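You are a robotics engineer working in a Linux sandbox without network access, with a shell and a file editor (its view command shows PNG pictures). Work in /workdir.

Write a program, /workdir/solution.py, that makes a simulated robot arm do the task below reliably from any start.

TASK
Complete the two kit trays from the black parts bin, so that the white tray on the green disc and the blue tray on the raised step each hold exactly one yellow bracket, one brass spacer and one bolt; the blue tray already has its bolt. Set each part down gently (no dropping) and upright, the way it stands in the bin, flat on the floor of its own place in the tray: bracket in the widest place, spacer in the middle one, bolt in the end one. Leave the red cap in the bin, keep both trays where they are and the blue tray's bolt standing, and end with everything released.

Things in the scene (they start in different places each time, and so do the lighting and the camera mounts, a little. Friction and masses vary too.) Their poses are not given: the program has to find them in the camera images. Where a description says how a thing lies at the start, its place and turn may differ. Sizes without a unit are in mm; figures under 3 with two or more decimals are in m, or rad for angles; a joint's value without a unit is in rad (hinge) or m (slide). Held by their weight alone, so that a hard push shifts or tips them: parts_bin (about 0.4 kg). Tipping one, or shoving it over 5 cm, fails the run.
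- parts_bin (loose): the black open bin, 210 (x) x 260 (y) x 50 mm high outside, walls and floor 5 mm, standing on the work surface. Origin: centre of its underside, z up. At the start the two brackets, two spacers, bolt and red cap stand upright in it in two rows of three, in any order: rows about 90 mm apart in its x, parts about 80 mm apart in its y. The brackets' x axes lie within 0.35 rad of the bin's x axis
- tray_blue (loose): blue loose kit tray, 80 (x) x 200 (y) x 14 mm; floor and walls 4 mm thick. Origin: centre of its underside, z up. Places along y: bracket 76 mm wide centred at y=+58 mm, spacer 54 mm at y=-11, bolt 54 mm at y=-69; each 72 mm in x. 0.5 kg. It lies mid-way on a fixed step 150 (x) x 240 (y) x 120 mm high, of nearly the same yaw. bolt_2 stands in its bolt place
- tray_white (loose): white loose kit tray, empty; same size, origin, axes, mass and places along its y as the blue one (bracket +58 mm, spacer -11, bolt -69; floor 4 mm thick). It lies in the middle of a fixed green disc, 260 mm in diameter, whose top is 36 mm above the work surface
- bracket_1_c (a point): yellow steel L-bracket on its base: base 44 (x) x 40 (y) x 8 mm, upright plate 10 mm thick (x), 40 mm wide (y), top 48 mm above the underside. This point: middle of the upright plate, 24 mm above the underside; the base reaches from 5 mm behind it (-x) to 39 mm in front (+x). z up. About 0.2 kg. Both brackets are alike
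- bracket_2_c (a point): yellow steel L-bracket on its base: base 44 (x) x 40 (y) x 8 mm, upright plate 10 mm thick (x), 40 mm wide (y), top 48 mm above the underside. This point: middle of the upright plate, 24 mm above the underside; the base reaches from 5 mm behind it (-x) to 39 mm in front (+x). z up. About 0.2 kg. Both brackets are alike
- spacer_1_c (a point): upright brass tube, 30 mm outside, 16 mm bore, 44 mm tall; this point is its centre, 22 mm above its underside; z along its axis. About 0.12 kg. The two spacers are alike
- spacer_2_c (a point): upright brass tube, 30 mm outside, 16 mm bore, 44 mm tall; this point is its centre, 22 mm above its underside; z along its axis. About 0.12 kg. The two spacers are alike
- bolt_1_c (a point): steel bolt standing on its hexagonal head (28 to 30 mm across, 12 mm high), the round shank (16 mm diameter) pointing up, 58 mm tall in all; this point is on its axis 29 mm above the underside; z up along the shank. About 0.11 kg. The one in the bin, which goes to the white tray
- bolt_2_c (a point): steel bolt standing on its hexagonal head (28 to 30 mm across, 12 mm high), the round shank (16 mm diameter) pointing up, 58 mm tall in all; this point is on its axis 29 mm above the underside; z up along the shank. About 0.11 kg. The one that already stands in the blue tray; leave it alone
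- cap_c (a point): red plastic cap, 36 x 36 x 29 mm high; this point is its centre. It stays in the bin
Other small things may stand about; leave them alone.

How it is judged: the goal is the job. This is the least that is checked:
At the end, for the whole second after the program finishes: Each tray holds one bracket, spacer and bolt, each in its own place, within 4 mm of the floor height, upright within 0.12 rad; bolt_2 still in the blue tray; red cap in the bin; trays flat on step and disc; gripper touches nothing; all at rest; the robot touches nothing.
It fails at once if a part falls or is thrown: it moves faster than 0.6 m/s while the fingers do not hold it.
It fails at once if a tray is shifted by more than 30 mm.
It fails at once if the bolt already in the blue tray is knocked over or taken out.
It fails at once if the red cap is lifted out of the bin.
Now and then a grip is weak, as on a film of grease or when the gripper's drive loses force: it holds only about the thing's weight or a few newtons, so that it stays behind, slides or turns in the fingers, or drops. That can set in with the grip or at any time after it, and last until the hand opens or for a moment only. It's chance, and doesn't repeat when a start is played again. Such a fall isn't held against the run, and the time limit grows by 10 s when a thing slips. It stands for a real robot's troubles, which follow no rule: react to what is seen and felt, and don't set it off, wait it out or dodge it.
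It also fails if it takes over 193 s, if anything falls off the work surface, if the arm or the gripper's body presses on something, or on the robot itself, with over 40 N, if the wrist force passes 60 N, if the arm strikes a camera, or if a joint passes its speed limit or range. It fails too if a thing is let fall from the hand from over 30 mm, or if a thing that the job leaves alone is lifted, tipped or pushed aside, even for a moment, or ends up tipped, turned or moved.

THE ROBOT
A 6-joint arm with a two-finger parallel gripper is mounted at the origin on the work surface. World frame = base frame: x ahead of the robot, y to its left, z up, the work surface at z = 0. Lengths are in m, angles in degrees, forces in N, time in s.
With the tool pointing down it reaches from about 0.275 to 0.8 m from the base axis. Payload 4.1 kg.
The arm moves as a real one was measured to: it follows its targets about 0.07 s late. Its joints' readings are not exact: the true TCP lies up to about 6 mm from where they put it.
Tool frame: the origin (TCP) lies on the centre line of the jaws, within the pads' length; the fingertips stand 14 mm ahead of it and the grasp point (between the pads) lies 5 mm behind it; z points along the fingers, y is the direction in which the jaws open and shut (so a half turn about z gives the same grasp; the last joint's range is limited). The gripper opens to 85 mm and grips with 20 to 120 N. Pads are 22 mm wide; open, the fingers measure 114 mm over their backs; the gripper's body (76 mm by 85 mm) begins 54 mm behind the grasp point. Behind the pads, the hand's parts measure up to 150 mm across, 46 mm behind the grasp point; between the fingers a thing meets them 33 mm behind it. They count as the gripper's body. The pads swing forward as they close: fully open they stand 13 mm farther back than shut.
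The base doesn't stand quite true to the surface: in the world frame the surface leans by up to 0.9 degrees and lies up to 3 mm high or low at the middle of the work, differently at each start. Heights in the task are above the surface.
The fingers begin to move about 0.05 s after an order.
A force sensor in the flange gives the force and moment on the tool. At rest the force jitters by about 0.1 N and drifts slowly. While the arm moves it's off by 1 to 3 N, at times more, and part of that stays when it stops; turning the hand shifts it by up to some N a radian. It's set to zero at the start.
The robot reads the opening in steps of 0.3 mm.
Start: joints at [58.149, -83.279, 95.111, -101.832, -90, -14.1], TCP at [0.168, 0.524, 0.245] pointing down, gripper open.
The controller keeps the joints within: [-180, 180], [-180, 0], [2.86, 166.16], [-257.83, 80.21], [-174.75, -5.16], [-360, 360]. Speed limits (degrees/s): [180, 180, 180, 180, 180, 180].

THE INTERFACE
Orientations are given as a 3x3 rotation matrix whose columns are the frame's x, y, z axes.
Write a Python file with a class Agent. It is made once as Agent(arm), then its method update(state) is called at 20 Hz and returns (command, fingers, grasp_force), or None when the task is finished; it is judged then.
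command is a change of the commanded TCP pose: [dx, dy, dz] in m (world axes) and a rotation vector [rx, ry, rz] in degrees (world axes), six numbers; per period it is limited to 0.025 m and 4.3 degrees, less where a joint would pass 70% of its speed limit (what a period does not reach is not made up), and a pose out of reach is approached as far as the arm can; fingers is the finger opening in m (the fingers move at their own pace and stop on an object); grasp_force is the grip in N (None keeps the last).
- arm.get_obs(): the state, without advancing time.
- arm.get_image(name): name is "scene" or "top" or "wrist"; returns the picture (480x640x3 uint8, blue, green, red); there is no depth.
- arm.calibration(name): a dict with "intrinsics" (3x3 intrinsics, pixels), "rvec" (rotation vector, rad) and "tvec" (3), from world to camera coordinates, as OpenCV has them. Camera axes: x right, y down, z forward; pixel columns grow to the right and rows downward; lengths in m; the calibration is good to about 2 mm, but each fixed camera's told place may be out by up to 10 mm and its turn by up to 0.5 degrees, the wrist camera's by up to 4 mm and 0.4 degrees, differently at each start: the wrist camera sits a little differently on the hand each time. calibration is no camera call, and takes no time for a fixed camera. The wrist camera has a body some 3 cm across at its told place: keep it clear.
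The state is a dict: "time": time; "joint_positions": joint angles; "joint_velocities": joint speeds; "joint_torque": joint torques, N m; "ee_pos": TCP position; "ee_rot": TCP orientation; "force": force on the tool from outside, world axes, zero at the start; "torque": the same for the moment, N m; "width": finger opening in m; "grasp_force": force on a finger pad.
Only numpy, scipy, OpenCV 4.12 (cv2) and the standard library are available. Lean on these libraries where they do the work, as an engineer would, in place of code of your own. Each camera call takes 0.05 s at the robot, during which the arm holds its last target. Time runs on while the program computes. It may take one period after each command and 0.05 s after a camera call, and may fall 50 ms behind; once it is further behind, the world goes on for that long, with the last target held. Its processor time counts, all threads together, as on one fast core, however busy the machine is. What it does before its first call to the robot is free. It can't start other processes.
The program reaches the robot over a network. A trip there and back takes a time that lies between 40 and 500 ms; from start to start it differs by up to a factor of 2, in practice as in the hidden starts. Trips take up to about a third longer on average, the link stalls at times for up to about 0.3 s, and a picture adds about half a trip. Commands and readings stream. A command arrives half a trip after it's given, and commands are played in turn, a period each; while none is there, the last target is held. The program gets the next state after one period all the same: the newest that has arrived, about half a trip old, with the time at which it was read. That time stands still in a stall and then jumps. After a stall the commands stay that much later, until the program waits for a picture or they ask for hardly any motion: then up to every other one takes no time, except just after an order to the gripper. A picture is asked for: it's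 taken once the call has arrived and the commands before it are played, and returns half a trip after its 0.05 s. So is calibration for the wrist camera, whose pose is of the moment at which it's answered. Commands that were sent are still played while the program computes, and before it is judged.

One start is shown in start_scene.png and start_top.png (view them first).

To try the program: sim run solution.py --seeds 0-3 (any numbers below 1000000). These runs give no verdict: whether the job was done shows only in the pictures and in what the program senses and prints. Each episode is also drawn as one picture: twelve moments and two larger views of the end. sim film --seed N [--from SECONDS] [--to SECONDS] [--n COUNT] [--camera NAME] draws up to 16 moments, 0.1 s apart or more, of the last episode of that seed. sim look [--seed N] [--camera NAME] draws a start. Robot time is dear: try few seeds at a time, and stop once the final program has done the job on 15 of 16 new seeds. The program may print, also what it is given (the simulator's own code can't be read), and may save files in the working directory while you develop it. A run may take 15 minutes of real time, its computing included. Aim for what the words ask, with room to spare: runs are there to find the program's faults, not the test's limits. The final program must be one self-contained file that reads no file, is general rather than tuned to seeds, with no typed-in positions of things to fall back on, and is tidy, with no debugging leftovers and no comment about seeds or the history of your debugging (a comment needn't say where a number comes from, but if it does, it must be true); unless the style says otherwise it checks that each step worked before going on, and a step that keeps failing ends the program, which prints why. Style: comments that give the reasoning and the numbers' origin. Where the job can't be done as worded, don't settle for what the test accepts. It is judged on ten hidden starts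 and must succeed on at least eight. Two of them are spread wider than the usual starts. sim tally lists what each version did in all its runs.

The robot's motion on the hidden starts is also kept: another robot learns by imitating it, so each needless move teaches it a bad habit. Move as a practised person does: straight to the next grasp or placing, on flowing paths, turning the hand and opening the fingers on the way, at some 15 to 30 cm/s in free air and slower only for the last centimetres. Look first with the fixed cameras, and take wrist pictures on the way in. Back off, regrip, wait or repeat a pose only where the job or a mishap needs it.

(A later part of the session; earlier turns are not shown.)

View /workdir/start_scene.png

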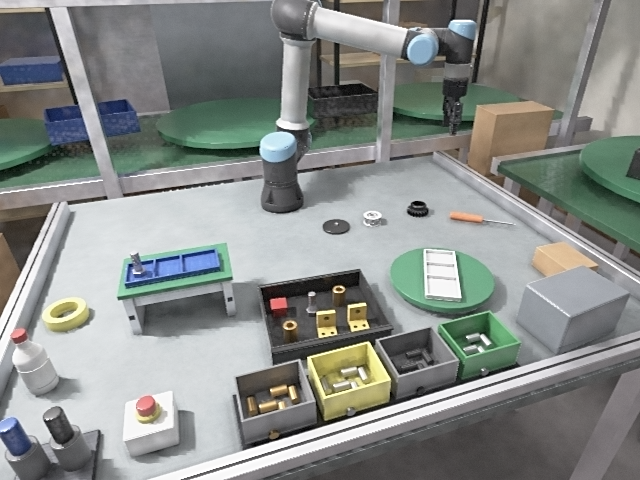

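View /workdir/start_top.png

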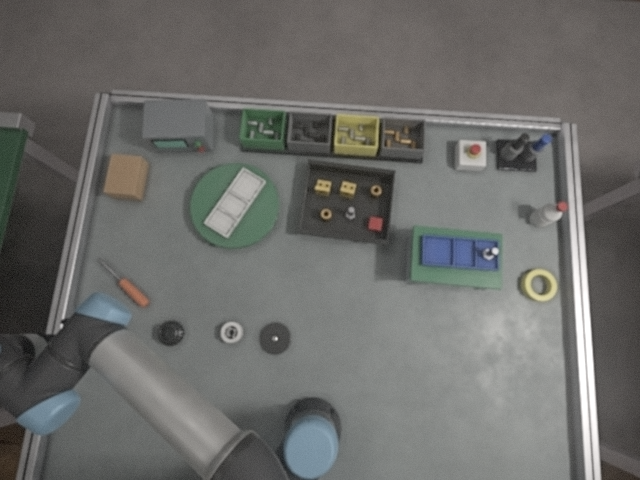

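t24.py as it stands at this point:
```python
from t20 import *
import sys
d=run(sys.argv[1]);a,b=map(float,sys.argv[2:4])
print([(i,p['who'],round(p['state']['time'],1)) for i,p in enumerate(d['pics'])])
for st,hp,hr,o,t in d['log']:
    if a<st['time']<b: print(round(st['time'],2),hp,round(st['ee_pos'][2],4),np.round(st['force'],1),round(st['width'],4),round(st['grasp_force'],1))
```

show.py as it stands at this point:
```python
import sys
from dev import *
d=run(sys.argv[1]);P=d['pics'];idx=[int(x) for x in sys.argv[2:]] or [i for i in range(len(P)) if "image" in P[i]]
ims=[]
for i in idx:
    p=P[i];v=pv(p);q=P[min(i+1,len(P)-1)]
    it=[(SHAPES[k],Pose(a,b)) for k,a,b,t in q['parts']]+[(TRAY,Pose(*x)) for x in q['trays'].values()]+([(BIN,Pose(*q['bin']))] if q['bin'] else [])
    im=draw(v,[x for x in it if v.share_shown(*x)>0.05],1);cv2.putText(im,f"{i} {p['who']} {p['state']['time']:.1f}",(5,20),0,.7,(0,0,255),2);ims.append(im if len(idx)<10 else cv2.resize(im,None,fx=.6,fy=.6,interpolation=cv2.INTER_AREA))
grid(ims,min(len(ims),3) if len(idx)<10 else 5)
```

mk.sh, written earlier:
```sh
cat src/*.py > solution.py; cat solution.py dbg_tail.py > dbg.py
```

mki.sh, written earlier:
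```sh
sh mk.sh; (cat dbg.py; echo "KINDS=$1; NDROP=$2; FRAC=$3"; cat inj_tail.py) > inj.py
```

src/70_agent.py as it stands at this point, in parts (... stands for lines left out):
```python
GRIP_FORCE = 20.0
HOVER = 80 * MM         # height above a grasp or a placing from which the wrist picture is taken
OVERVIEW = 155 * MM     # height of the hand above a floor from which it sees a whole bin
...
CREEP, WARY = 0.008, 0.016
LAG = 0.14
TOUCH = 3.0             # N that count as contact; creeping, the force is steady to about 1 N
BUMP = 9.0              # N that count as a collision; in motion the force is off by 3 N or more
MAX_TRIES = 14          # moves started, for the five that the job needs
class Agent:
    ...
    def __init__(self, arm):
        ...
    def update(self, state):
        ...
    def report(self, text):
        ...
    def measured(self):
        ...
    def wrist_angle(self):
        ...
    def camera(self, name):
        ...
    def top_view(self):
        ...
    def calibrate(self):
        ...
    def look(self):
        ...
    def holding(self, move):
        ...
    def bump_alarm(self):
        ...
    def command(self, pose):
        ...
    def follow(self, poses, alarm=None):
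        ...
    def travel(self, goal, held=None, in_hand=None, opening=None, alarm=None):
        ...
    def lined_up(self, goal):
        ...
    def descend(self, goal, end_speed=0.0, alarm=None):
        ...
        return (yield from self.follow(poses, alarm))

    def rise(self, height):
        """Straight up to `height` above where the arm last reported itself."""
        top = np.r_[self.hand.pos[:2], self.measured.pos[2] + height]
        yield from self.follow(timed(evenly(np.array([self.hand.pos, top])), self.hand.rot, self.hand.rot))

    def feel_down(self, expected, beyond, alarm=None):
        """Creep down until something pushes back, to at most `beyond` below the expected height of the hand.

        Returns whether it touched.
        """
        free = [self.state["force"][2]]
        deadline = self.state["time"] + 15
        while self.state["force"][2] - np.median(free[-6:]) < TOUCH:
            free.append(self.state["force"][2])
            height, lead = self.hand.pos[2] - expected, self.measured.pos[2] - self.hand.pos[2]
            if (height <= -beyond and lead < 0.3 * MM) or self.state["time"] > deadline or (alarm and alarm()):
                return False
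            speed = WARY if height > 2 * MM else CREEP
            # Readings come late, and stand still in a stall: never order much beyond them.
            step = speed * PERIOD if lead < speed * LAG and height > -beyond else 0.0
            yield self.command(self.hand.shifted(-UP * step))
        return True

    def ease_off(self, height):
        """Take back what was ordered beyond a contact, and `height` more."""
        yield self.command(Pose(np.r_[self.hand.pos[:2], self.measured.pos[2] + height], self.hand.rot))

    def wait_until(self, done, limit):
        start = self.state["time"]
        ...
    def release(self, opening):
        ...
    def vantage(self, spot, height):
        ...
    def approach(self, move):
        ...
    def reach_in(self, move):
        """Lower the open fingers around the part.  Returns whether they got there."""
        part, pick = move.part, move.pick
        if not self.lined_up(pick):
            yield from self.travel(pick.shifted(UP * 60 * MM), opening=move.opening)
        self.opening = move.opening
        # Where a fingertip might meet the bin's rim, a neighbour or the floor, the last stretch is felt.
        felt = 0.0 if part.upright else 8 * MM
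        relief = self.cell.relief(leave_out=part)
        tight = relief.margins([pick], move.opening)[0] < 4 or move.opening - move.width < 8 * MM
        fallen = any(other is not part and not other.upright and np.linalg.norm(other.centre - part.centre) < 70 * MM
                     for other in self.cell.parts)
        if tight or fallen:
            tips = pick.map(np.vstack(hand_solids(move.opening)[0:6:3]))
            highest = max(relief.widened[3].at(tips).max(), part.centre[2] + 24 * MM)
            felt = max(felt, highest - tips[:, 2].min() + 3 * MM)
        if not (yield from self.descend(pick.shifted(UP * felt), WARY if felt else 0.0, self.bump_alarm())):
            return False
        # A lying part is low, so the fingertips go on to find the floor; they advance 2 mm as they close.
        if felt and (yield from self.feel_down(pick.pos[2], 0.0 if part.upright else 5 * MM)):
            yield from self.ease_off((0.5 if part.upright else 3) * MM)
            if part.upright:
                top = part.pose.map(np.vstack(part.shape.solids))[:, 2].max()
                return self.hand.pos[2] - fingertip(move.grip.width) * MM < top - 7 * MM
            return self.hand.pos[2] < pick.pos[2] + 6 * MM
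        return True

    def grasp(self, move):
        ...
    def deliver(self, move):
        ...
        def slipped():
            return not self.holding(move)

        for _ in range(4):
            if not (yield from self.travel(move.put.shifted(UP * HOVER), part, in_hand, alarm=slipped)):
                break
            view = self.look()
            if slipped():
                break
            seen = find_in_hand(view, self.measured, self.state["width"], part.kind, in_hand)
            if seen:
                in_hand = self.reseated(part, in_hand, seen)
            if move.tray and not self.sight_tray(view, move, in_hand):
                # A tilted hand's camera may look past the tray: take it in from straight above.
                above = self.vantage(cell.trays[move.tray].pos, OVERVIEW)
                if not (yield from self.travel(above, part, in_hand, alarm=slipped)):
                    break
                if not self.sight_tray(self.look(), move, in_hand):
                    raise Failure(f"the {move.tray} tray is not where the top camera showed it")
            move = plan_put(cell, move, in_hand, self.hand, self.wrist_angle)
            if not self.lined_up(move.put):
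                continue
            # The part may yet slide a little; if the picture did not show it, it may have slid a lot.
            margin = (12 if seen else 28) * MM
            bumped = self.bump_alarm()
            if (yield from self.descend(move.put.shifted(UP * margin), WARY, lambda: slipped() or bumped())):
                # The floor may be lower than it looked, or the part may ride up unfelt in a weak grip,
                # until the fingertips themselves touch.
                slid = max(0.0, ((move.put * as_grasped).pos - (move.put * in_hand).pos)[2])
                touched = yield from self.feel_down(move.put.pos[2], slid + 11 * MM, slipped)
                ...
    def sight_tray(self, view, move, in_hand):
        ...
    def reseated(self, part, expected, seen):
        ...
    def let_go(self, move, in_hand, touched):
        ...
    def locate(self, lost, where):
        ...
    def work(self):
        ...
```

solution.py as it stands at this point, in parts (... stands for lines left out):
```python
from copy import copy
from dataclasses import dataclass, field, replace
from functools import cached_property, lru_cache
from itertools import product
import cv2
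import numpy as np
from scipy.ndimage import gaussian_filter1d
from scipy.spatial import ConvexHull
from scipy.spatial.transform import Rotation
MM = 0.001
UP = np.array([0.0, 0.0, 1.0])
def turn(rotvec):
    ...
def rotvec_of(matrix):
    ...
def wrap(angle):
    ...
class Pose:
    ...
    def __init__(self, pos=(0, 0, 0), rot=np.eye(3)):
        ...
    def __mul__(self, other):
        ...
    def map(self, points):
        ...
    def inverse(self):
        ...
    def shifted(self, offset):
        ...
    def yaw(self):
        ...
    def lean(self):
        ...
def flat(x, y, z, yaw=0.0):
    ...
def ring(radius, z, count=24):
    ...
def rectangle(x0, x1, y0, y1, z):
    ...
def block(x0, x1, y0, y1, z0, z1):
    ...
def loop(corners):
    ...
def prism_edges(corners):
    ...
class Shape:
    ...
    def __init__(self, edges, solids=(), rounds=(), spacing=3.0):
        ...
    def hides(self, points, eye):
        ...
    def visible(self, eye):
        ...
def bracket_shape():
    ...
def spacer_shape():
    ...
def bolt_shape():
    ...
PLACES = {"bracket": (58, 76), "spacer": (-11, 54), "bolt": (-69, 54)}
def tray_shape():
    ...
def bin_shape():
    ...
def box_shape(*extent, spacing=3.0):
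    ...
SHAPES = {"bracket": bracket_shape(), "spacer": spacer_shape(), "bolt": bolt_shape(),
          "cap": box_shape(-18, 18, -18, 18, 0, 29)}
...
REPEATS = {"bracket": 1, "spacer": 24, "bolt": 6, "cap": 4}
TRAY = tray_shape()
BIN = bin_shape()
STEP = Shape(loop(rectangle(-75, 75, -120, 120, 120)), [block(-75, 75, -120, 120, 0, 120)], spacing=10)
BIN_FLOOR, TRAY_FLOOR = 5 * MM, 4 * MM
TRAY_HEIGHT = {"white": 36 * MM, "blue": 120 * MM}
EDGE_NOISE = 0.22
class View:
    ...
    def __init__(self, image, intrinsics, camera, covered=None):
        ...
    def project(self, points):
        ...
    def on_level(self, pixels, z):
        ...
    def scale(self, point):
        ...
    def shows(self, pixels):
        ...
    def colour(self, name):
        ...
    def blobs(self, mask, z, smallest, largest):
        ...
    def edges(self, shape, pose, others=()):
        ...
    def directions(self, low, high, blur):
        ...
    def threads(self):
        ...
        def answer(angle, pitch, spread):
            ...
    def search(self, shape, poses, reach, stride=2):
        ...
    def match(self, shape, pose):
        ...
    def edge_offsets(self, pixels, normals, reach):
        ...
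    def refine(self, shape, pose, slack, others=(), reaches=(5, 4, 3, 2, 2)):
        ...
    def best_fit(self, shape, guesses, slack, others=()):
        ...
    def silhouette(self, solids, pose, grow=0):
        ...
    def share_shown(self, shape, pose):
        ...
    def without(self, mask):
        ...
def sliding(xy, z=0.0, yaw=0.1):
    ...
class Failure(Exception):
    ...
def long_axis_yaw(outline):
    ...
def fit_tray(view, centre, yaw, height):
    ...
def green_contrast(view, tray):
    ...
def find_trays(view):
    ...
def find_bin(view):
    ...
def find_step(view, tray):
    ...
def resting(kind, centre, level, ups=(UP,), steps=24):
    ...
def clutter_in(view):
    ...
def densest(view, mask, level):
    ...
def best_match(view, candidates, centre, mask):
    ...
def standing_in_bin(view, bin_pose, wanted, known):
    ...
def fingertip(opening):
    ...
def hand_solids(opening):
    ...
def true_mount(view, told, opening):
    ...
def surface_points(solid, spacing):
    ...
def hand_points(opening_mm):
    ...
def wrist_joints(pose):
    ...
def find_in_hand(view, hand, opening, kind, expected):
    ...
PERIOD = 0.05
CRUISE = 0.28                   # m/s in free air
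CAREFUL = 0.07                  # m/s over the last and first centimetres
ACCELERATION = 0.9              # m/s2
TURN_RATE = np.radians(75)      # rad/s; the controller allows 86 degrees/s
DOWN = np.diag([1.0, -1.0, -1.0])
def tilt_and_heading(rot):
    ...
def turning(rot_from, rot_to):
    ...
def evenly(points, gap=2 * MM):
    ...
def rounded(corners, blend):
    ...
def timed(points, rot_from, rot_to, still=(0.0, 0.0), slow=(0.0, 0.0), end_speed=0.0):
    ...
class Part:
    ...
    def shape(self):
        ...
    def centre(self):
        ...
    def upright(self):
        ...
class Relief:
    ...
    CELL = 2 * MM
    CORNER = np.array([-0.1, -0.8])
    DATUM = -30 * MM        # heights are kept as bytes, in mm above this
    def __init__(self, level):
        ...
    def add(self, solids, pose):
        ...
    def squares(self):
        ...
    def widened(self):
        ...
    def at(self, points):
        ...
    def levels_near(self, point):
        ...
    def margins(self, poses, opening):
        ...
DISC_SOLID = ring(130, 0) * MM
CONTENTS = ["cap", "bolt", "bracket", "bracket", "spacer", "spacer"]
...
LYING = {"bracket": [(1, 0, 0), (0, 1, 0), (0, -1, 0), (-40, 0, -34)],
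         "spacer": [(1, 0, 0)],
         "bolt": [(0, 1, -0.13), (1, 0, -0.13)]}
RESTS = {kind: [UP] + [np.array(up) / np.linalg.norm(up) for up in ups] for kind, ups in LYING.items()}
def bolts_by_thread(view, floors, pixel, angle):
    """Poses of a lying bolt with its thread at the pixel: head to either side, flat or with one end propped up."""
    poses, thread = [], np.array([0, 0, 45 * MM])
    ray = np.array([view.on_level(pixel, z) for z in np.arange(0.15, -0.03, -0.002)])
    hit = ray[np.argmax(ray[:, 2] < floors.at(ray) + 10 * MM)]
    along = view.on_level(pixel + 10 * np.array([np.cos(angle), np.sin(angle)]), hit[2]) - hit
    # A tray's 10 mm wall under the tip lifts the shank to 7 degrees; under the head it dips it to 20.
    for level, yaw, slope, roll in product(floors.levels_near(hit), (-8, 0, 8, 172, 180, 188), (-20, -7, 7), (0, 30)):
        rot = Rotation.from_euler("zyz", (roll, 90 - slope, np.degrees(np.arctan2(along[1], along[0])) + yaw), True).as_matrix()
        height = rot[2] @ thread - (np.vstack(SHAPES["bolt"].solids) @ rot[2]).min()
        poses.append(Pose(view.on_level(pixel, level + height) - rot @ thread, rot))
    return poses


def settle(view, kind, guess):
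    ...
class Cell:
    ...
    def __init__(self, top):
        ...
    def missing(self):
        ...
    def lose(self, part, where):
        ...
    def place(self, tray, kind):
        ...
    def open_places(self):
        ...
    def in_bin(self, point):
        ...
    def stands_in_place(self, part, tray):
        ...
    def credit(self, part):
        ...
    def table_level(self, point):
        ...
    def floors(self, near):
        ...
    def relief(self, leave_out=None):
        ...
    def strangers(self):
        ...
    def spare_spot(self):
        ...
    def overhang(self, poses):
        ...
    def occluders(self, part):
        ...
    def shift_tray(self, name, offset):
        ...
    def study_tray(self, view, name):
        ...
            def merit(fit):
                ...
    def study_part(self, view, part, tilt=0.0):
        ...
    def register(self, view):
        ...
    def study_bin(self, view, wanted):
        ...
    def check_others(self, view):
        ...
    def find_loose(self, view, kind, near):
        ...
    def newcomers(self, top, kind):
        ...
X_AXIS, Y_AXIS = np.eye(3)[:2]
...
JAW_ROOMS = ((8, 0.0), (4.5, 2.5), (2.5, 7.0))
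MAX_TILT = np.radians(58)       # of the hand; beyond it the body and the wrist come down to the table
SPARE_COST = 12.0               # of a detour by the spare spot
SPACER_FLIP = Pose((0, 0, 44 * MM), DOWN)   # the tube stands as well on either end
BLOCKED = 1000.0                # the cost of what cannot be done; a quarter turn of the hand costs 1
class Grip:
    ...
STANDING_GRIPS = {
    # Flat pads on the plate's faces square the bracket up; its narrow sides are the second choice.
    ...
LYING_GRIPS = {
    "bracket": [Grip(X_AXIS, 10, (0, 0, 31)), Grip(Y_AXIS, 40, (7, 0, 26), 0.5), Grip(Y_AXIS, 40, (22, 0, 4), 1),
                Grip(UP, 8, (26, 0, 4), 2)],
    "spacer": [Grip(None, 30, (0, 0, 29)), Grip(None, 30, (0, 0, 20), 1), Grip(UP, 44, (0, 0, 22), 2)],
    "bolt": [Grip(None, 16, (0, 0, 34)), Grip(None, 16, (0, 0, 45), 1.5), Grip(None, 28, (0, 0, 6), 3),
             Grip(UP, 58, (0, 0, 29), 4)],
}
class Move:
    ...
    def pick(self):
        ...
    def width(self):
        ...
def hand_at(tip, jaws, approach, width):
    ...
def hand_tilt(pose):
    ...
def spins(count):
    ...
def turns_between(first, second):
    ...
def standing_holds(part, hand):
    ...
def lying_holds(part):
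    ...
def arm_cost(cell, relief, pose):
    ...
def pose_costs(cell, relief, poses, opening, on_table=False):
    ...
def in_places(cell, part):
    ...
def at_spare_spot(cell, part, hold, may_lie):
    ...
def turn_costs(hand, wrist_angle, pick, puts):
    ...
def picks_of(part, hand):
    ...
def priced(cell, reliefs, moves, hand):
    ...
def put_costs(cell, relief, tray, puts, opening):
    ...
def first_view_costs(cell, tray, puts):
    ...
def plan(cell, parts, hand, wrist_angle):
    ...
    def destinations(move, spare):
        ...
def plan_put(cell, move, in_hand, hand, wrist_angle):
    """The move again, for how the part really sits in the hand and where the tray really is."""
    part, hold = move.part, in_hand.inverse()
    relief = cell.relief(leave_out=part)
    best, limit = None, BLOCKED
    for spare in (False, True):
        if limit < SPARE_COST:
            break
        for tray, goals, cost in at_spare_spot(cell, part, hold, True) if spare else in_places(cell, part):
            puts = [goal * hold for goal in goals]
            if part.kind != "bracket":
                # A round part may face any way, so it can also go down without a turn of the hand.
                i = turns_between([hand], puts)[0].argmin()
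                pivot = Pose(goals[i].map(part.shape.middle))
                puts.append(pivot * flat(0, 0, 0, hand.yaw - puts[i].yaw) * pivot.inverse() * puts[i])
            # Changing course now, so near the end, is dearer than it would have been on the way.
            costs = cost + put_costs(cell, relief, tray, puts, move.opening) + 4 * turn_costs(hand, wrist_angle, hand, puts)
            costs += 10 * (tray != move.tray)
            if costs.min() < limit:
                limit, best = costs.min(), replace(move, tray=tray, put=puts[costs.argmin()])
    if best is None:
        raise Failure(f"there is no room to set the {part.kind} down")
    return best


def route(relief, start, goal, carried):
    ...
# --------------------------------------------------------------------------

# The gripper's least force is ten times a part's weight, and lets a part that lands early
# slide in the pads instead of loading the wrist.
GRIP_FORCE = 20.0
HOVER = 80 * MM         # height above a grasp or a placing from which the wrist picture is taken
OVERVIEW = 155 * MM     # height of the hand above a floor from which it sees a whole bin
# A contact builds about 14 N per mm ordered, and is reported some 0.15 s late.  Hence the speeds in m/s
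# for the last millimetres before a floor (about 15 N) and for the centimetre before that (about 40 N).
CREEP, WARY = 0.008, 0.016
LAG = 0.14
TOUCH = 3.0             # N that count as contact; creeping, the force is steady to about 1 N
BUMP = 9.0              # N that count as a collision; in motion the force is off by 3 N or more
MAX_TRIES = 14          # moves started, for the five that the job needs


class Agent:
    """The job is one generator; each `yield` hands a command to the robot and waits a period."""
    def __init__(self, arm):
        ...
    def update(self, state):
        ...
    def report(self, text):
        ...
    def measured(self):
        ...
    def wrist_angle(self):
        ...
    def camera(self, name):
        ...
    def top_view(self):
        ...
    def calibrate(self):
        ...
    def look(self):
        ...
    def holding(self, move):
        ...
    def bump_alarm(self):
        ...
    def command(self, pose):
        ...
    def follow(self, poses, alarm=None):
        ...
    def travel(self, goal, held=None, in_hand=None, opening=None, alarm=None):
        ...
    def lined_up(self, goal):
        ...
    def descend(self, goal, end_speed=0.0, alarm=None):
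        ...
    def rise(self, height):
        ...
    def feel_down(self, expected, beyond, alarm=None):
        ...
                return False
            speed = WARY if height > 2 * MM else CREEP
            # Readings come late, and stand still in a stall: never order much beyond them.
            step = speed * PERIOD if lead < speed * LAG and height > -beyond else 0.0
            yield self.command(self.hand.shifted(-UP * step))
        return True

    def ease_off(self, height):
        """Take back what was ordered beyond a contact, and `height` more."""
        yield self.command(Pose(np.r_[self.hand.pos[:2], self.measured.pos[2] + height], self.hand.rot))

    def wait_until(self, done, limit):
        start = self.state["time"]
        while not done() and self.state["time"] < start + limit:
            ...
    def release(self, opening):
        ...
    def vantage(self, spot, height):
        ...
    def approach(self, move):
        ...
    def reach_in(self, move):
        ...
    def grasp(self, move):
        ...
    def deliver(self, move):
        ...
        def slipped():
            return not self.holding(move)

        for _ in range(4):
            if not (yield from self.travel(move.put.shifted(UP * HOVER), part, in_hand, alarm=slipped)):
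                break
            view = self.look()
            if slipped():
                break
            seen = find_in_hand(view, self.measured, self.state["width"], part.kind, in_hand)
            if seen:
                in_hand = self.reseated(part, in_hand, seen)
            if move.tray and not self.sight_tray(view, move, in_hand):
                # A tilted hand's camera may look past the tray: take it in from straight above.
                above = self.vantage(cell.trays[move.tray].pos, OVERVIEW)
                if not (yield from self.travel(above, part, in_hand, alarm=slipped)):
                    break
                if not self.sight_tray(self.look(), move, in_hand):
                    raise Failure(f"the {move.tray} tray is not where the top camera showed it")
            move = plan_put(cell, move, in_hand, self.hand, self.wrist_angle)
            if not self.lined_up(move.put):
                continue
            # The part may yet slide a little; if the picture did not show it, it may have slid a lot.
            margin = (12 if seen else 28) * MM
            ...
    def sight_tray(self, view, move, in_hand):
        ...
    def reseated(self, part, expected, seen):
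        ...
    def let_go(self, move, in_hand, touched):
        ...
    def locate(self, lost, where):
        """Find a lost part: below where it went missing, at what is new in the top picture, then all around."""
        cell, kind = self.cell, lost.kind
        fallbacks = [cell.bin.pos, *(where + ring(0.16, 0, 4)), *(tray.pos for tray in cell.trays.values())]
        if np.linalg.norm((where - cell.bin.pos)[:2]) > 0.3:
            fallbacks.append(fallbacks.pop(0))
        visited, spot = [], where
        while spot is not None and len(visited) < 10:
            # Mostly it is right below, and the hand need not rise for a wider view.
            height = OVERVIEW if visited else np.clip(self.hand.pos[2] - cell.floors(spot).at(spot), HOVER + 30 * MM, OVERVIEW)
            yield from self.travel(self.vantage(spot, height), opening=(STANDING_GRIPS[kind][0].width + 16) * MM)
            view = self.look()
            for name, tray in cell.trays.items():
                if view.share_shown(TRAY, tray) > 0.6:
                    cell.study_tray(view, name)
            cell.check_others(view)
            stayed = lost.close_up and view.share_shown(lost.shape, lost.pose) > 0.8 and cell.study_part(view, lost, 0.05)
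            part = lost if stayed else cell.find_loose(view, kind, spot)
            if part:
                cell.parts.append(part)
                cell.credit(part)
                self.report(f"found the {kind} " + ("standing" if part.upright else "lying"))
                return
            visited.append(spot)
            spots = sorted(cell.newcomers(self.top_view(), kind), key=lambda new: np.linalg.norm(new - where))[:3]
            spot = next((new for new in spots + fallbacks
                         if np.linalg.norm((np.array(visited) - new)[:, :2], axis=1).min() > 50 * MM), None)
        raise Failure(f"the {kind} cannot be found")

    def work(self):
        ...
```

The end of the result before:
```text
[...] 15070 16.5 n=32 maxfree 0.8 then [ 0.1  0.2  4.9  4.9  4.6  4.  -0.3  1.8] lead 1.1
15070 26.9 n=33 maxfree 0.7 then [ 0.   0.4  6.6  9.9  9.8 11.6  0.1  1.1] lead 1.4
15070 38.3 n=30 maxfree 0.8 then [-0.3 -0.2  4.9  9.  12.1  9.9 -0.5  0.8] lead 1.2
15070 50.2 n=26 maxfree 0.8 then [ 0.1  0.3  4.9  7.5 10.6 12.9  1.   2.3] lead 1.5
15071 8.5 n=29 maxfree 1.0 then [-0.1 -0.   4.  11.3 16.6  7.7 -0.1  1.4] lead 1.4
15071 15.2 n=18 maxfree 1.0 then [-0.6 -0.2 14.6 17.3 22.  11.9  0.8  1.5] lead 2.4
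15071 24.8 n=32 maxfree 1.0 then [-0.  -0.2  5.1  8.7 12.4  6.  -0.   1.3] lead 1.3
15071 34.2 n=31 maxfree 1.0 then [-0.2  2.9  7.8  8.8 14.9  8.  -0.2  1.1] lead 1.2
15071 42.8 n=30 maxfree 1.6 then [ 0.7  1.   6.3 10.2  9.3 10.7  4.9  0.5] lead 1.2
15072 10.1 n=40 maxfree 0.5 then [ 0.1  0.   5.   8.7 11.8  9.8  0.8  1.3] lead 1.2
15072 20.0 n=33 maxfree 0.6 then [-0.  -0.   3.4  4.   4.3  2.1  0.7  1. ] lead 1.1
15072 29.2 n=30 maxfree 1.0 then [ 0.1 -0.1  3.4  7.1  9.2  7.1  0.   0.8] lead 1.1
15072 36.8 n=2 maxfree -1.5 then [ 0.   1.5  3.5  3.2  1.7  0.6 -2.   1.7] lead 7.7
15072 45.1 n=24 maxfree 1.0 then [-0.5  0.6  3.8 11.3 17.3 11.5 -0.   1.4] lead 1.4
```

```bash
cd /workdir && python3 - <<'E'
s=open('/workdir/src/70_agent.py').read()
a=s.index('    def feel_down');b=s.index('    def ease_off')
s=s[:a]+'''    def feel_down(self, expected, beyond, bumped, alarm=None):
        """Creep down until something pushes back, to at most `beyond` below the expected height of the hand.

        Returns whether it touched.
        """
        free = []
        deadline = self.state["time"] + 15
        while not bumped():
            height, lead = self.hand.pos[2] - expected, self.measured.pos[2] - self.hand.pos[2]
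            # Readings from while the arm still brakes swing by as much as a touch, so they do not count.
            # Well above the expected floor, where a mistake would drop the part, a touch must be twice as firm.
            if lead < 4 * MM:
                force = self.state["force"][2]
                if free and force - np.median(free[-6:]) > (TOUCH if height < 4 * MM else 2 * TOUCH):
                    break
                free.append(force)
            if (height <= -beyond and lead < 0.3 * MM) or self.state["time"] > deadline or (alarm and alarm()):
                return False
            speed = WARY if height > 2 * MM else CREEP
            # Readings come late, and stand still in a stall: never order much beyond them.
            step = speed * PERIOD if lead < speed * LAG and height > -beyond else 0.0
            yield self.command(self.hand.shifted(-UP * step))
        return True

'''+s[b:]
s=s.replace('''        if not (yield from self.descend(pick.shifted(UP * felt), WARY if felt else 0.0, self.bump_alarm())):''','''        bumped = self.bump_alarm()
        if not (yield from self.descend(pick.shifted(UP * felt), WARY if felt else 0.0, bumped)):''')
s=s.replace("0.0 if part.upright else 5 * MM)):","0.0 if part.upright else 5 * MM, bumped)):")
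s=s.replace("slid + 11 * MM, slipped)","slid + 11 * MM, bumped, slipped)")
open('/workdir/src/70_agent.py','w').write(s)
E
python3 t24.py 15072 18.3 20.4;python3 t24.py 15072 9.2 10.4 | awk 'NR%3==0'; python3 show.py 15072 2 5 6
```

View /workdir/pics/film_57_102.png

```text
[(0, 'work', 0.0), (1, 'approach', 2.9), (2, 'deliver', 7.3), (3, 'let_go', 10.6), (4, 'approach', 14.0), (5, 'deliver', 17.5), (6, 'let_go', 20.5), (7, 'approach', 22.8), (8, 'deliver', 27.0), (9, 'let_go', 29.7), (10, 'approach', 32.4), (11, 'deliver', 36.0), (12, 'let_go', 37.4), (13, 'approach', 40.0), (14, 'deliver', 43.2), (15, 'let_go', 45.6), (16, 'work', 46.4), (17, 'main', 46.4)]
18.32 [0.4286 0.0239 0.1615] 0.1739 [-1.2 -0.4 -1.3] 0.0283 27.1
18.38 [0.4286 0.0239 0.1615] 0.1696 [-1.1 -1.1 -0.7] 0.0283 27.1
18.43 [0.4286 0.0239 0.1615] 0.1663 [-1.2 -0.8 -1.1] 0.0283 27.1
18.48 [0.4286 0.0239 0.1615] 0.1638 [-0.8 -1.4 -2.3] 0.0283 27.1
18.52 [0.4286 0.0239 0.1607] 0.162 [-1.1 -1.6 -2.3] 0.0283 27.1
18.57 [0.4286 0.0239 0.1599] 0.1613 [-1.1 -0.5 -1.6] 0.0283 27.1
18.61 [0.4286 0.0239 0.1591] 0.1612 [-1.1 -0.3 -1.1] 0.0283 27.1
18.67 [0.4286 0.0239 0.1583] 0.1612 [-1.1 -0.6 -0.8] 0.0283 27.1
18.71 [0.4286 0.0239 0.1583] 0.1609 [-1.  -0.7 -0.9] 0.0283 27.1
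18.77 [0.4286 0.0239 0.1575] 0.1599 [-1.  -0.2 -0.9] 0.0283 27.1
18.82 [0.4286 0.0239 0.1567] 0.1591 [-1.  -0.5 -1. ] 0.0283 27.1
18.88 [0.4286 0.0239 0.1559] 0.1584 [-0.9 -0.8 -1.3] 0.0283 27.1
18.92 [0.4286 0.0239 0.1551] 0.1581 [-1.  -0.6 -0.6] 0.0283 27.1
18.98 [0.4286 0.0239 0.1551] 0.1574 [-0.7 -0.6 -0.9] 0.0283 27.1
19.02 [0.4286 0.0239 0.1543] 0.1567 [-0.8 -0.8 -1. ] 0.0283 27.1
19.08 [0.4286 0.0239 0.1535] 0.1557 [-0.7 -0.8 -1.3] 0.0283 27.1
19.13 [0.4286 0.0239 0.1527] 0.1551 [-0.7 -0.8 -1.5] 0.0283 27.1
19.17 [0.4286 0.0239 0.1527] 0.1549 [-0.8 -0.6 -0.9] 0.0283 27.1
19.22 [0.4286 0.0239 0.1519] 0.1544 [-1.1 -0.6 -1.1] 0.0283 27.1
19.27 [0.4286 0.0239 0.1511] 0.1536 [-1.  -0.4 -0.6] 0.0283 27.1
19.32 [0.4286 0.0239 0.1511] 0.1529 [-0.8 -0.3 -1.5] 0.0283 27.1
19.38 [0.4286 0.0239 0.1511] 0.1524 [-1.1 -0.7 -0.9] 0.0283 27.1
19.43 [0.4286 0.0239 0.1507] 0.1518 [-0.9 -0.4 -1.1] 0.0283 27.1
19.48 [0.4286 0.0239 0.1503] 0.1512 [-0.9 -0.3 -1.4] 0.0283 27.1
19.52 [0.4286 0.0239 0.1499] 0.1509 [-0.7 -0.5 -1. ] 0.0283 27.1
19.57 [0.4286 0.0239 0.1495] 0.1509 [-0.8 -0.7 -0.7] 0.0283 27.1
19.62 [0.4286 0.0239 0.1495] 0.1507 [-0.7 -0.6 -0.9] 0.0283 27.1
19.66 [0.4286 0.0239 0.1491] 0.1504 [-0.7 -0.6 -0.9] 0.0283 27.1
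19.73 [0.4286 0.0239 0.1487] 0.1498 [-1.  -0.7 -1.3] 0.0283 27.1
19.77 [0.4286 0.0239 0.1483] 0.1495 [-1.1 -0.8 -1.2] 0.0283 27.1
19.81 [0.4286 0.0239 0.1479] 0.1493 [-1.  -0.9 -0.9] 0.0283 27.1
19.87 [0.4286 0.0239 0.1479] 0.1491 [-0.8 -0.8 -1. ] 0.0283 27.1
19.92 [0.4286 0.0239 0.1475] 0.1487 [-0.8 -0.9 -1. ] 0.0283 27.1
19.98 [0.4286 0.0239 0.1471] 0.1482 [-0.8 -1.  -1. ] 0.0283 27.1
20.03 [0.4286 0.0239 0.1481] 0.1479 [-1.7 -1.2  2.4] 0.0283 27.5
20.07 [0.4286 0.0239 0.1481] 0.1479 [-2.  -1.3  3.1] 0.0283 27.6
20.12 [0.4286 0.0239 0.1481] 0.1477 [-1.7 -1.3  3.3] 0.0283 27.7
20.18 [0.4286 0.0239 0.1481] 0.1474 [-0.3 -1.3  1.1] 0.0283 27.9
20.23 [0.4286 0.0239 0.1481] 0.1479 [-1.1 -0.9 -0.3] 0.0289 1.8
20.27 [0.4286 0.0239 0.1481] 0.1481 [-1.1 -0.8  0. ] 0.033 0.0
20.32 [0.4286 0.0239 0.1496] 0.1481 [-1.1 -1.  -0.1] 0.0415 0.0
9.26 [ 0.6261 -0.2675  0.0729] 0.0739 [-1.2 -0.5 -1. ] 0.0154 22.5
9.4 [ 0.6261 -0.2675  0.0721] 0.0733 [-1.2 -0.7 -1. ] 0.0154 22.5
9.56 [ 0.6261 -0.2675  0.0709] 0.072 [-1.  -0.6 -1. ] 0.0154 22.5
9.71 [ 0.6261 -0.2675  0.0701] 0.0713 [-1.5 -0.2 -1. ] 0.0154 22.5
9.85 [ 0.6261 -0.2675  0.0693] 0.0706 [-1.2 -0.7 -1.2] 0.0154 22.5
10.01 [ 0.6261 -0.2675  0.0681] 0.0695 [-1.  -0.7 -1. ] 0.0154 22.5
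10.16 [ 0.6261 -0.2675  0.0693] 0.0691 [-2.8  0.2  7.6] 0.0154 23.3
10.3 [ 0.6261 -0.2675  0.0693] 0.0692 [-0.9 -0.7 -0.3] 0.0154 22.5
```

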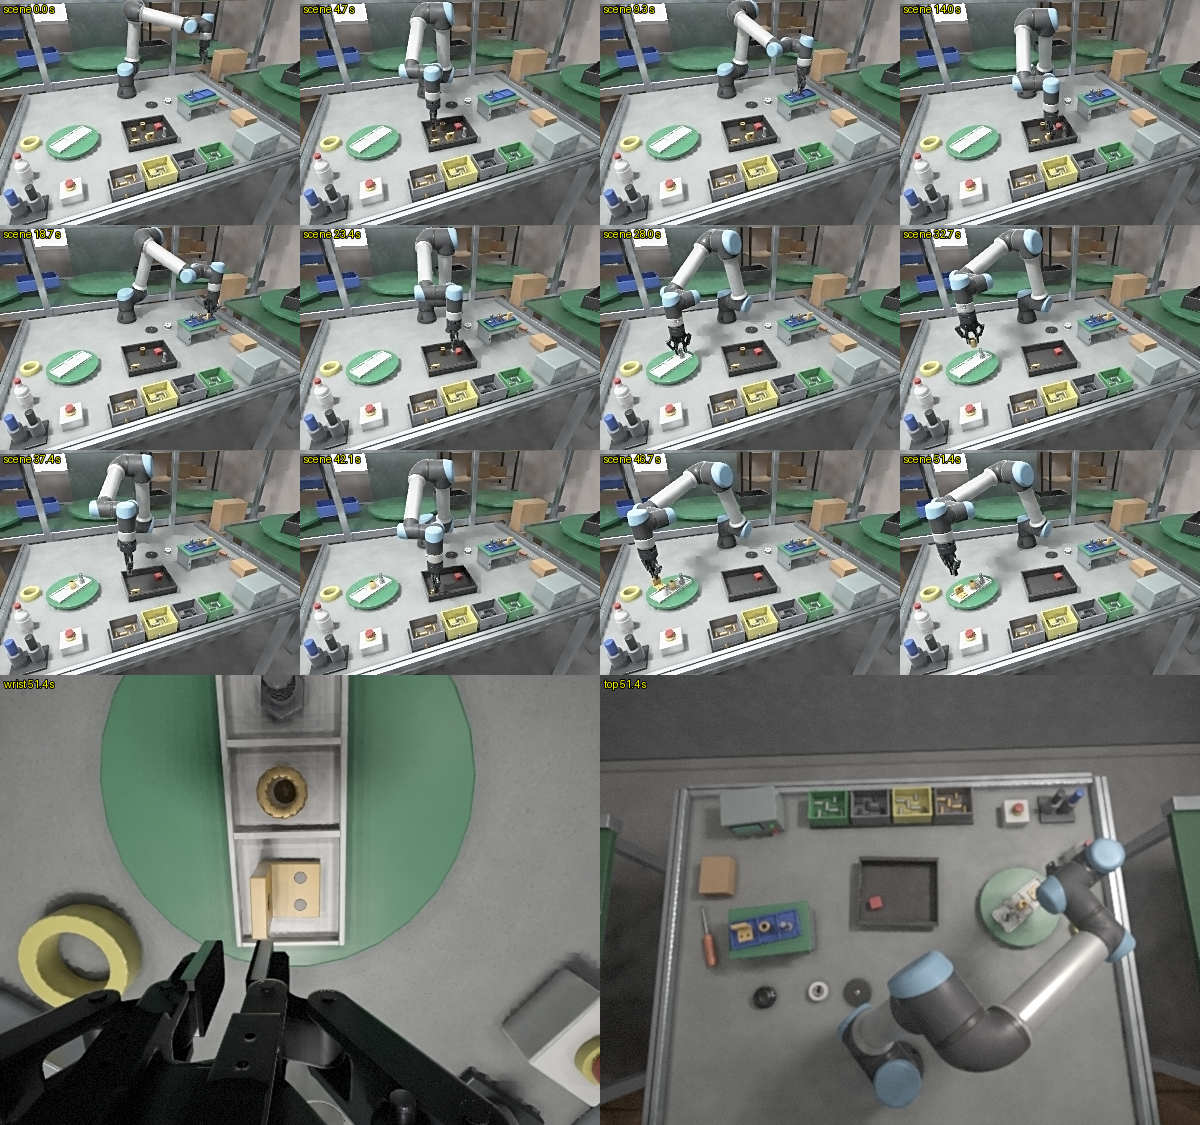

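```bash
cd /workdir && cat > src/00_head.py <<'E'
"""Kitting: complete two trays, each with a bracket, a spacer and a bolt, from the parts bin.

Seeing.  Every thing has a small edge model that is slid over a picture and then fitted to it.  The top
camera gives the layout to about 15 mm.  One wrist picture on the way down to each grasp and each placing
brings that to about 2 mm, and in the arm's own frame, so that the error in the joint readings drops out.

Choosing.  Grips, turns of the hand and places are priced against a height map of the cell, and the
cheapest whole pick and place is done next.

Checking.  The opening tells whether the part is still held, the wrist picture how it sits in the fingers,
the wrist force when it has landed, and a picture after the release whether it stands in its place.  A part
that slips is looked for and taken again, by a tilted hand if it has fallen over.

Sizes are the task's unless a comment says that they were measured in pictures.  Prices and search ranges
are chosen by judgement.
"""

E
python3 - <<'E'
s=open('/workdir/src/70_agent.py').read()
s=s.replace('''            step = speed * PERIOD if lead < speed * LAG and height > -beyond else 0.0
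''','''            step = np.clip(speed * LAG - lead, 0, speed * PERIOD) if height > -beyond else 0.0
''')
s=s.replace('''# A contact builds about 14 N per mm ordered, and is reported some 0.15 s late.  Hence the speeds in m/s
# for the last millimetres before a floor (about 15 N) and for the centimetre before that (about 40 N).
CREEP, WARY = 0.008, 0.016
LAG = 0.14
''','''# As measured, a contact builds up to 14 N per mm ordered and is reported LAG seconds after the order.  Hence
# the speeds in m/s for the last millimetres before a floor (20 N at most) and for the centimetre before (40 N).
CREEP, WARY = 0.008, 0.016
LAG = 0.18
''')
s=s.replace('margin = (12 if seen else 28) * MM','margin = (11 if seen else 28) * MM')
s=s.replace('''            cell.check_others(view)
            stayed = lost.close_up and view.share_shown(lost.shape, lost.pose) > 0.8 and cell.study_part(view, lost, 0.05)
            part = lost if stayed else cell.find_loose(view, kind, spot)
''','''            part = lost
            stayed = part.close_up and view.share_shown(part.shape, part.pose) > 0.8 and cell.study_part(view, part, 0.05)
            if not stayed:
                cell.check_others(view)
                part = cell.find_loose(view, kind, spot)
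''')
s=s.replace('''    def ease_off(self, height):
        """Take back what was ordered beyond a contact, and `height` more."""''','''    def ease_off(self, height):
        """Take back what was ordered beyond a contact, and `height` more."""''')
open('/workdir/src/70_agent.py','w').write(s)
E
sh mk.sh; python3 -m pyflakes solution.py 2>&1 | head; awk 'length>120{print FILENAME":"FNR": "$0}' src/*.py; python3 - <<'E'
import re,ast,collections
s=open('/workdir/solution.py').read();t=ast.parse(s)
names=[n.name for n in ast.walk(t) if isinstance(n,(ast.FunctionDef,ast.ClassDef))]+[x.id for n in t.body if isinstance(n,ast.Assign) for tt in n.targets for x in ast.walk(tt) if isinstance(x,ast.Name)]+[a.name for n in t.body if isinstance(n,ast.ImportFrom) for a in n.names]
print([n for n in names if len(re.findall(r'\b'+n+r'\b',s))<2])
E
```

```text
src/10_vision.py:177:     return Shape(edges + loop(rectangle(-105, 105, -130, 130, 0)), [block(-105, 105, -130, 130, 0, 5)] + walls + lips, spacing=12)
src/10_vision.py:349:         """How well the picture's edges run with the shape's at this very pose (0..1), allowing for some being hidden."""
src/50_cell.py:107:         rot = Rotation.from_euler("zyz", (roll, 90 - slope, np.degrees(np.arctan2(along[1], along[0])) + yaw), True).as_matrix()
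src/50_cell.py:260:         pose, support = view.refine(TRAY, view.search(TRAY, [old], 5 * MM)[0][1], sliding(3 * MM, 0.3 * MM, 0.01), others)
src/60_plan.py:94:             yield from ((grip, hand_at(grip.point, side * grip.jaws, -UP, grip.width), part.pose, 0.0) for side in (1, -1))
src/60_plan.py:205:         costs = pose_costs(cell, reliefs[part], raised, opening, on_table) + turns_between([hand], picks)[0] / (np.pi / 2)
src/60_plan.py:280:             costs = cost + put_costs(cell, relief, tray, puts, move.opening) + 4 * turn_costs(hand, wrist_angle, hand, puts)
src/60_plan.py:306:             offsets = np.vstack([offsets, *(joint - end.pos + ring(60 * MM, -60 * MM, 8) for joint in wrist_joints(end))])
src/70_agent.py:73:         if np.linalg.norm(self.measured.pos - self.hand.pos) > 3 * MM or turns_between([self.measured], [self.hand]) > 0.03:
src/70_agent.py:114:                     yield self.command(Pose([np.interp(ahead, range(len(track)), axis) for axis in track.T], self.hand.rot))
src/70_agent.py:241:             yield from self.wait_until(lambda: self.state["grasp_force"] > 0.6 * GRIP_FORCE or not self.holding(move), 1.5)
src/70_agent.py:341:             height = OVERVIEW if visited else np.clip(self.hand.pos[2] - cell.floors(spot).at(spot), HOVER + 30 * MM, OVERVIEW)
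src/70_agent.py:348:             stayed = part.close_up and view.share_shown(part.shape, part.pose) > 0.8 and cell.study_part(view, part, 0.05)
['Agent', '__mul__', 'update']
```

```bash
cd /workdir && python3 - <<'E'
def sub(f,*pairs):
    s=open('src/'+f).read()
    for a,b in pairs:
        assert a in s,a
        s=s.replace(a,b)
    open('src/'+f,'w').write(s)
sub('10_vision.py',
('''    return Shape(edges + loop(rectangle(-105, 105, -130, 130, 0)), [block(-105, 105, -130, 130, 0, 5)] + walls + lips, spacing=12)''',
'''    edges += loop(rectangle(-105, 105, -130, 130, 0))
    return Shape(edges, [block(-105, 105, -130, 130, 0, 5)] + walls + lips, spacing=12)'''),
("with the shape's at this very pose (0..1), allowing for some being hidden.","with the shape's at this very pose (0..1); some may be hidden."))
sub('50_cell.py',
('''        rot = Rotation.from_euler("zyz", (roll, 90 - slope, np.degrees(np.arctan2(along[1], along[0])) + yaw), True).as_matrix()''',
'''        rot = Rotation.from_euler("zyz", (roll, 90 - slope, heading + yaw), degrees=True).as_matrix()'''),
('''    # A tray's 10 mm wall under''','''    heading = np.degrees(np.arctan2(along[1], along[0]))
    # A tray's 10 mm wall under'''),
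('''        pose, support = view.refine(TRAY, view.search(TRAY, [old], 5 * MM)[0][1], sliding(3 * MM, 0.3 * MM, 0.01), others)''',
'''        nearby = view.search(TRAY, [old], 5 * MM)[0][1]
        pose, support = view.refine(TRAY, nearby, sliding(3 * MM, 0.3 * MM, 0.01), others)'''))
sub('60_plan.py',
('''            yield from ((grip, hand_at(grip.point, side * grip.jaws, -UP, grip.width), part.pose, 0.0) for side in (1, -1))''',
'''            for side in (1, -1):
                yield grip, hand_at(grip.point, side * grip.jaws, -UP, grip.width), part.pose, 0.0'''),
('''opening, on_table) + turns_between([hand], picks)[0] / (np.pi / 2)''','''opening, on_table)
        costs += turns_between([hand], picks)[0] / (np.pi / 2)'''),
('''            # Changing course now, so near the end, is dearer than it would have been on the way.
            costs = cost + put_costs(cell, relief, tray, puts, move.opening) + 4 * turn_costs(hand, wrist_angle, hand, puts)
            costs += 10 * (tray != move.tray)''','''            costs = cost + put_costs(cell, relief, tray, puts, move.opening)
            # Changing course now, so near the end, is dearer than it would have been on the way.
            costs += 4 * turn_costs(hand, wrist_angle, hand, puts) + 10 * (tray != move.tray)'''),
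('''            offsets = np.vstack([offsets, *(joint - end.pos + ring(60 * MM, -60 * MM, 8) for joint in wrist_joints(end))])''',
'''            housings = [joint - end.pos + ring(60 * MM, -60 * MM, 8) for joint in wrist_joints(end)]
            offsets = np.vstack([offsets, *housings])'''))
sub('70_agent.py',
('''        if np.linalg.norm(self.measured.pos - self.hand.pos) > 3 * MM or turns_between([self.measured], [self.hand]) > 0.03:''',
'''        short = self.hand.inverse() * self.measured
        if np.linalg.norm(short.pos) > 3 * MM or np.linalg.norm(rotvec_of(short.rot)) > 0.03:'''),
('''                    yield self.command(Pose([np.interp(ahead, range(len(track)), axis) for axis in track.T], self.hand.rot))''',
'''                    point = [np.interp(ahead, range(len(track)), axis) for axis in track.T]
                    yield self.command(Pose(point, self.hand.rot))'''),
('''            yield from self.wait_until(lambda: self.state["grasp_force"] > 0.6 * GRIP_FORCE or not self.holding(move), 1.5)''',
'''            firm = 0.6 * GRIP_FORCE
            yield from self.wait_until(lambda: self.state["grasp_force"] > firm or not self.holding(move), 1.5)'''),
('''            height = OVERVIEW if visited else np.clip(self.hand.pos[2] - cell.floors(spot).at(spot), HOVER + 30 * MM, OVERVIEW)''',
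'''            above = self.hand.pos[2] - cell.floors(spot).at(spot)
            height = OVERVIEW if visited else np.clip(above, HOVER + 30 * MM, OVERVIEW)'''),
('''            part = lost
            stayed = part.close_up and view.share_shown(part.shape, part.pose) > 0.8 and cell.study_part(view, part, 0.05)
            if not stayed:''','''            part = lost
            in_sight = part.close_up and view.share_shown(part.shape, part.pose) > 0.8
            if not (in_sight and cell.study_part(view, part, tilt=0.05)):'''))
E
sh mk.sh; awk 'length>120' solution.py; cat inj_tail.py; sh mki.sh "('bolt','spacer','bracket')" 1 "(0.3,0.9)"; sed -i 's/^LIMIT *= *75/LIMIT = 110/' inj.py; grep -n LIMIT inj.py
```

```text

# fault injection: let go of the part at a random moment of the carry
_Agent2 = Agent
class Agent(_Agent2):
    def __init__(s, arm):
        super().__init__(arm); s._n=0; s._drop=None; s._rng=np.random.default_rng(); s._done=set()
    def deliver(s, move):
        s._carry=move; s._k=0; s._drop=None
        if move.part.kind in KINDS and move.part.kind not in s._done and len(s._done)<NDROP:
            s._done.add(move.part.kind); s._drop=s._rng.uniform(*FRAC)
        yield from super().deliver(move)
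        s._drop=None
        if len(s._done)>=NDROP and move.part.tray and not s.cell.lost and all(p.tray or (p.upright and s.cell.in_bin(p.centre)) for p in s.cell.parts): raise Failure('TEST DONE')
    def command(s, pose):
        c,o,f=super().command(pose)
        if s._drop is not None:
            m=s._carry; fr=np.linalg.norm((pose.pos-m.pick.pos)[:2])/np.linalg.norm((m.put.pos-m.pick.pos)[:2])
            if fr>s._drop or s._k:
                s._k+=1
                if s._k==1: s.report(f'INJECT drop at {pose.pos.round(3)} frac {fr:.2f}')
                if s._k<=3: o=m.width+0.012
                else: s._drop=None
        return c,o,f
    def grasp(s, move):
        if not move.part.upright: s.report(f"   lying grasp w{move.grip.width} at {move.grip.point} open {move.opening*1e3:.0f} cost {move.cost:.1f} tilt {np.degrees(hand_tilt(move.pick)):.0f} to '{move.tray}' part {move.part.centre.round(3)} up {move.part.pose.rot[2].round(2)}")
        return (yield from super().grasp(move))
LIMIT=75
1912:LIMIT = 120
1922:        return None if st['time']>LIMIT else r
1962:LIMIT = 110
```

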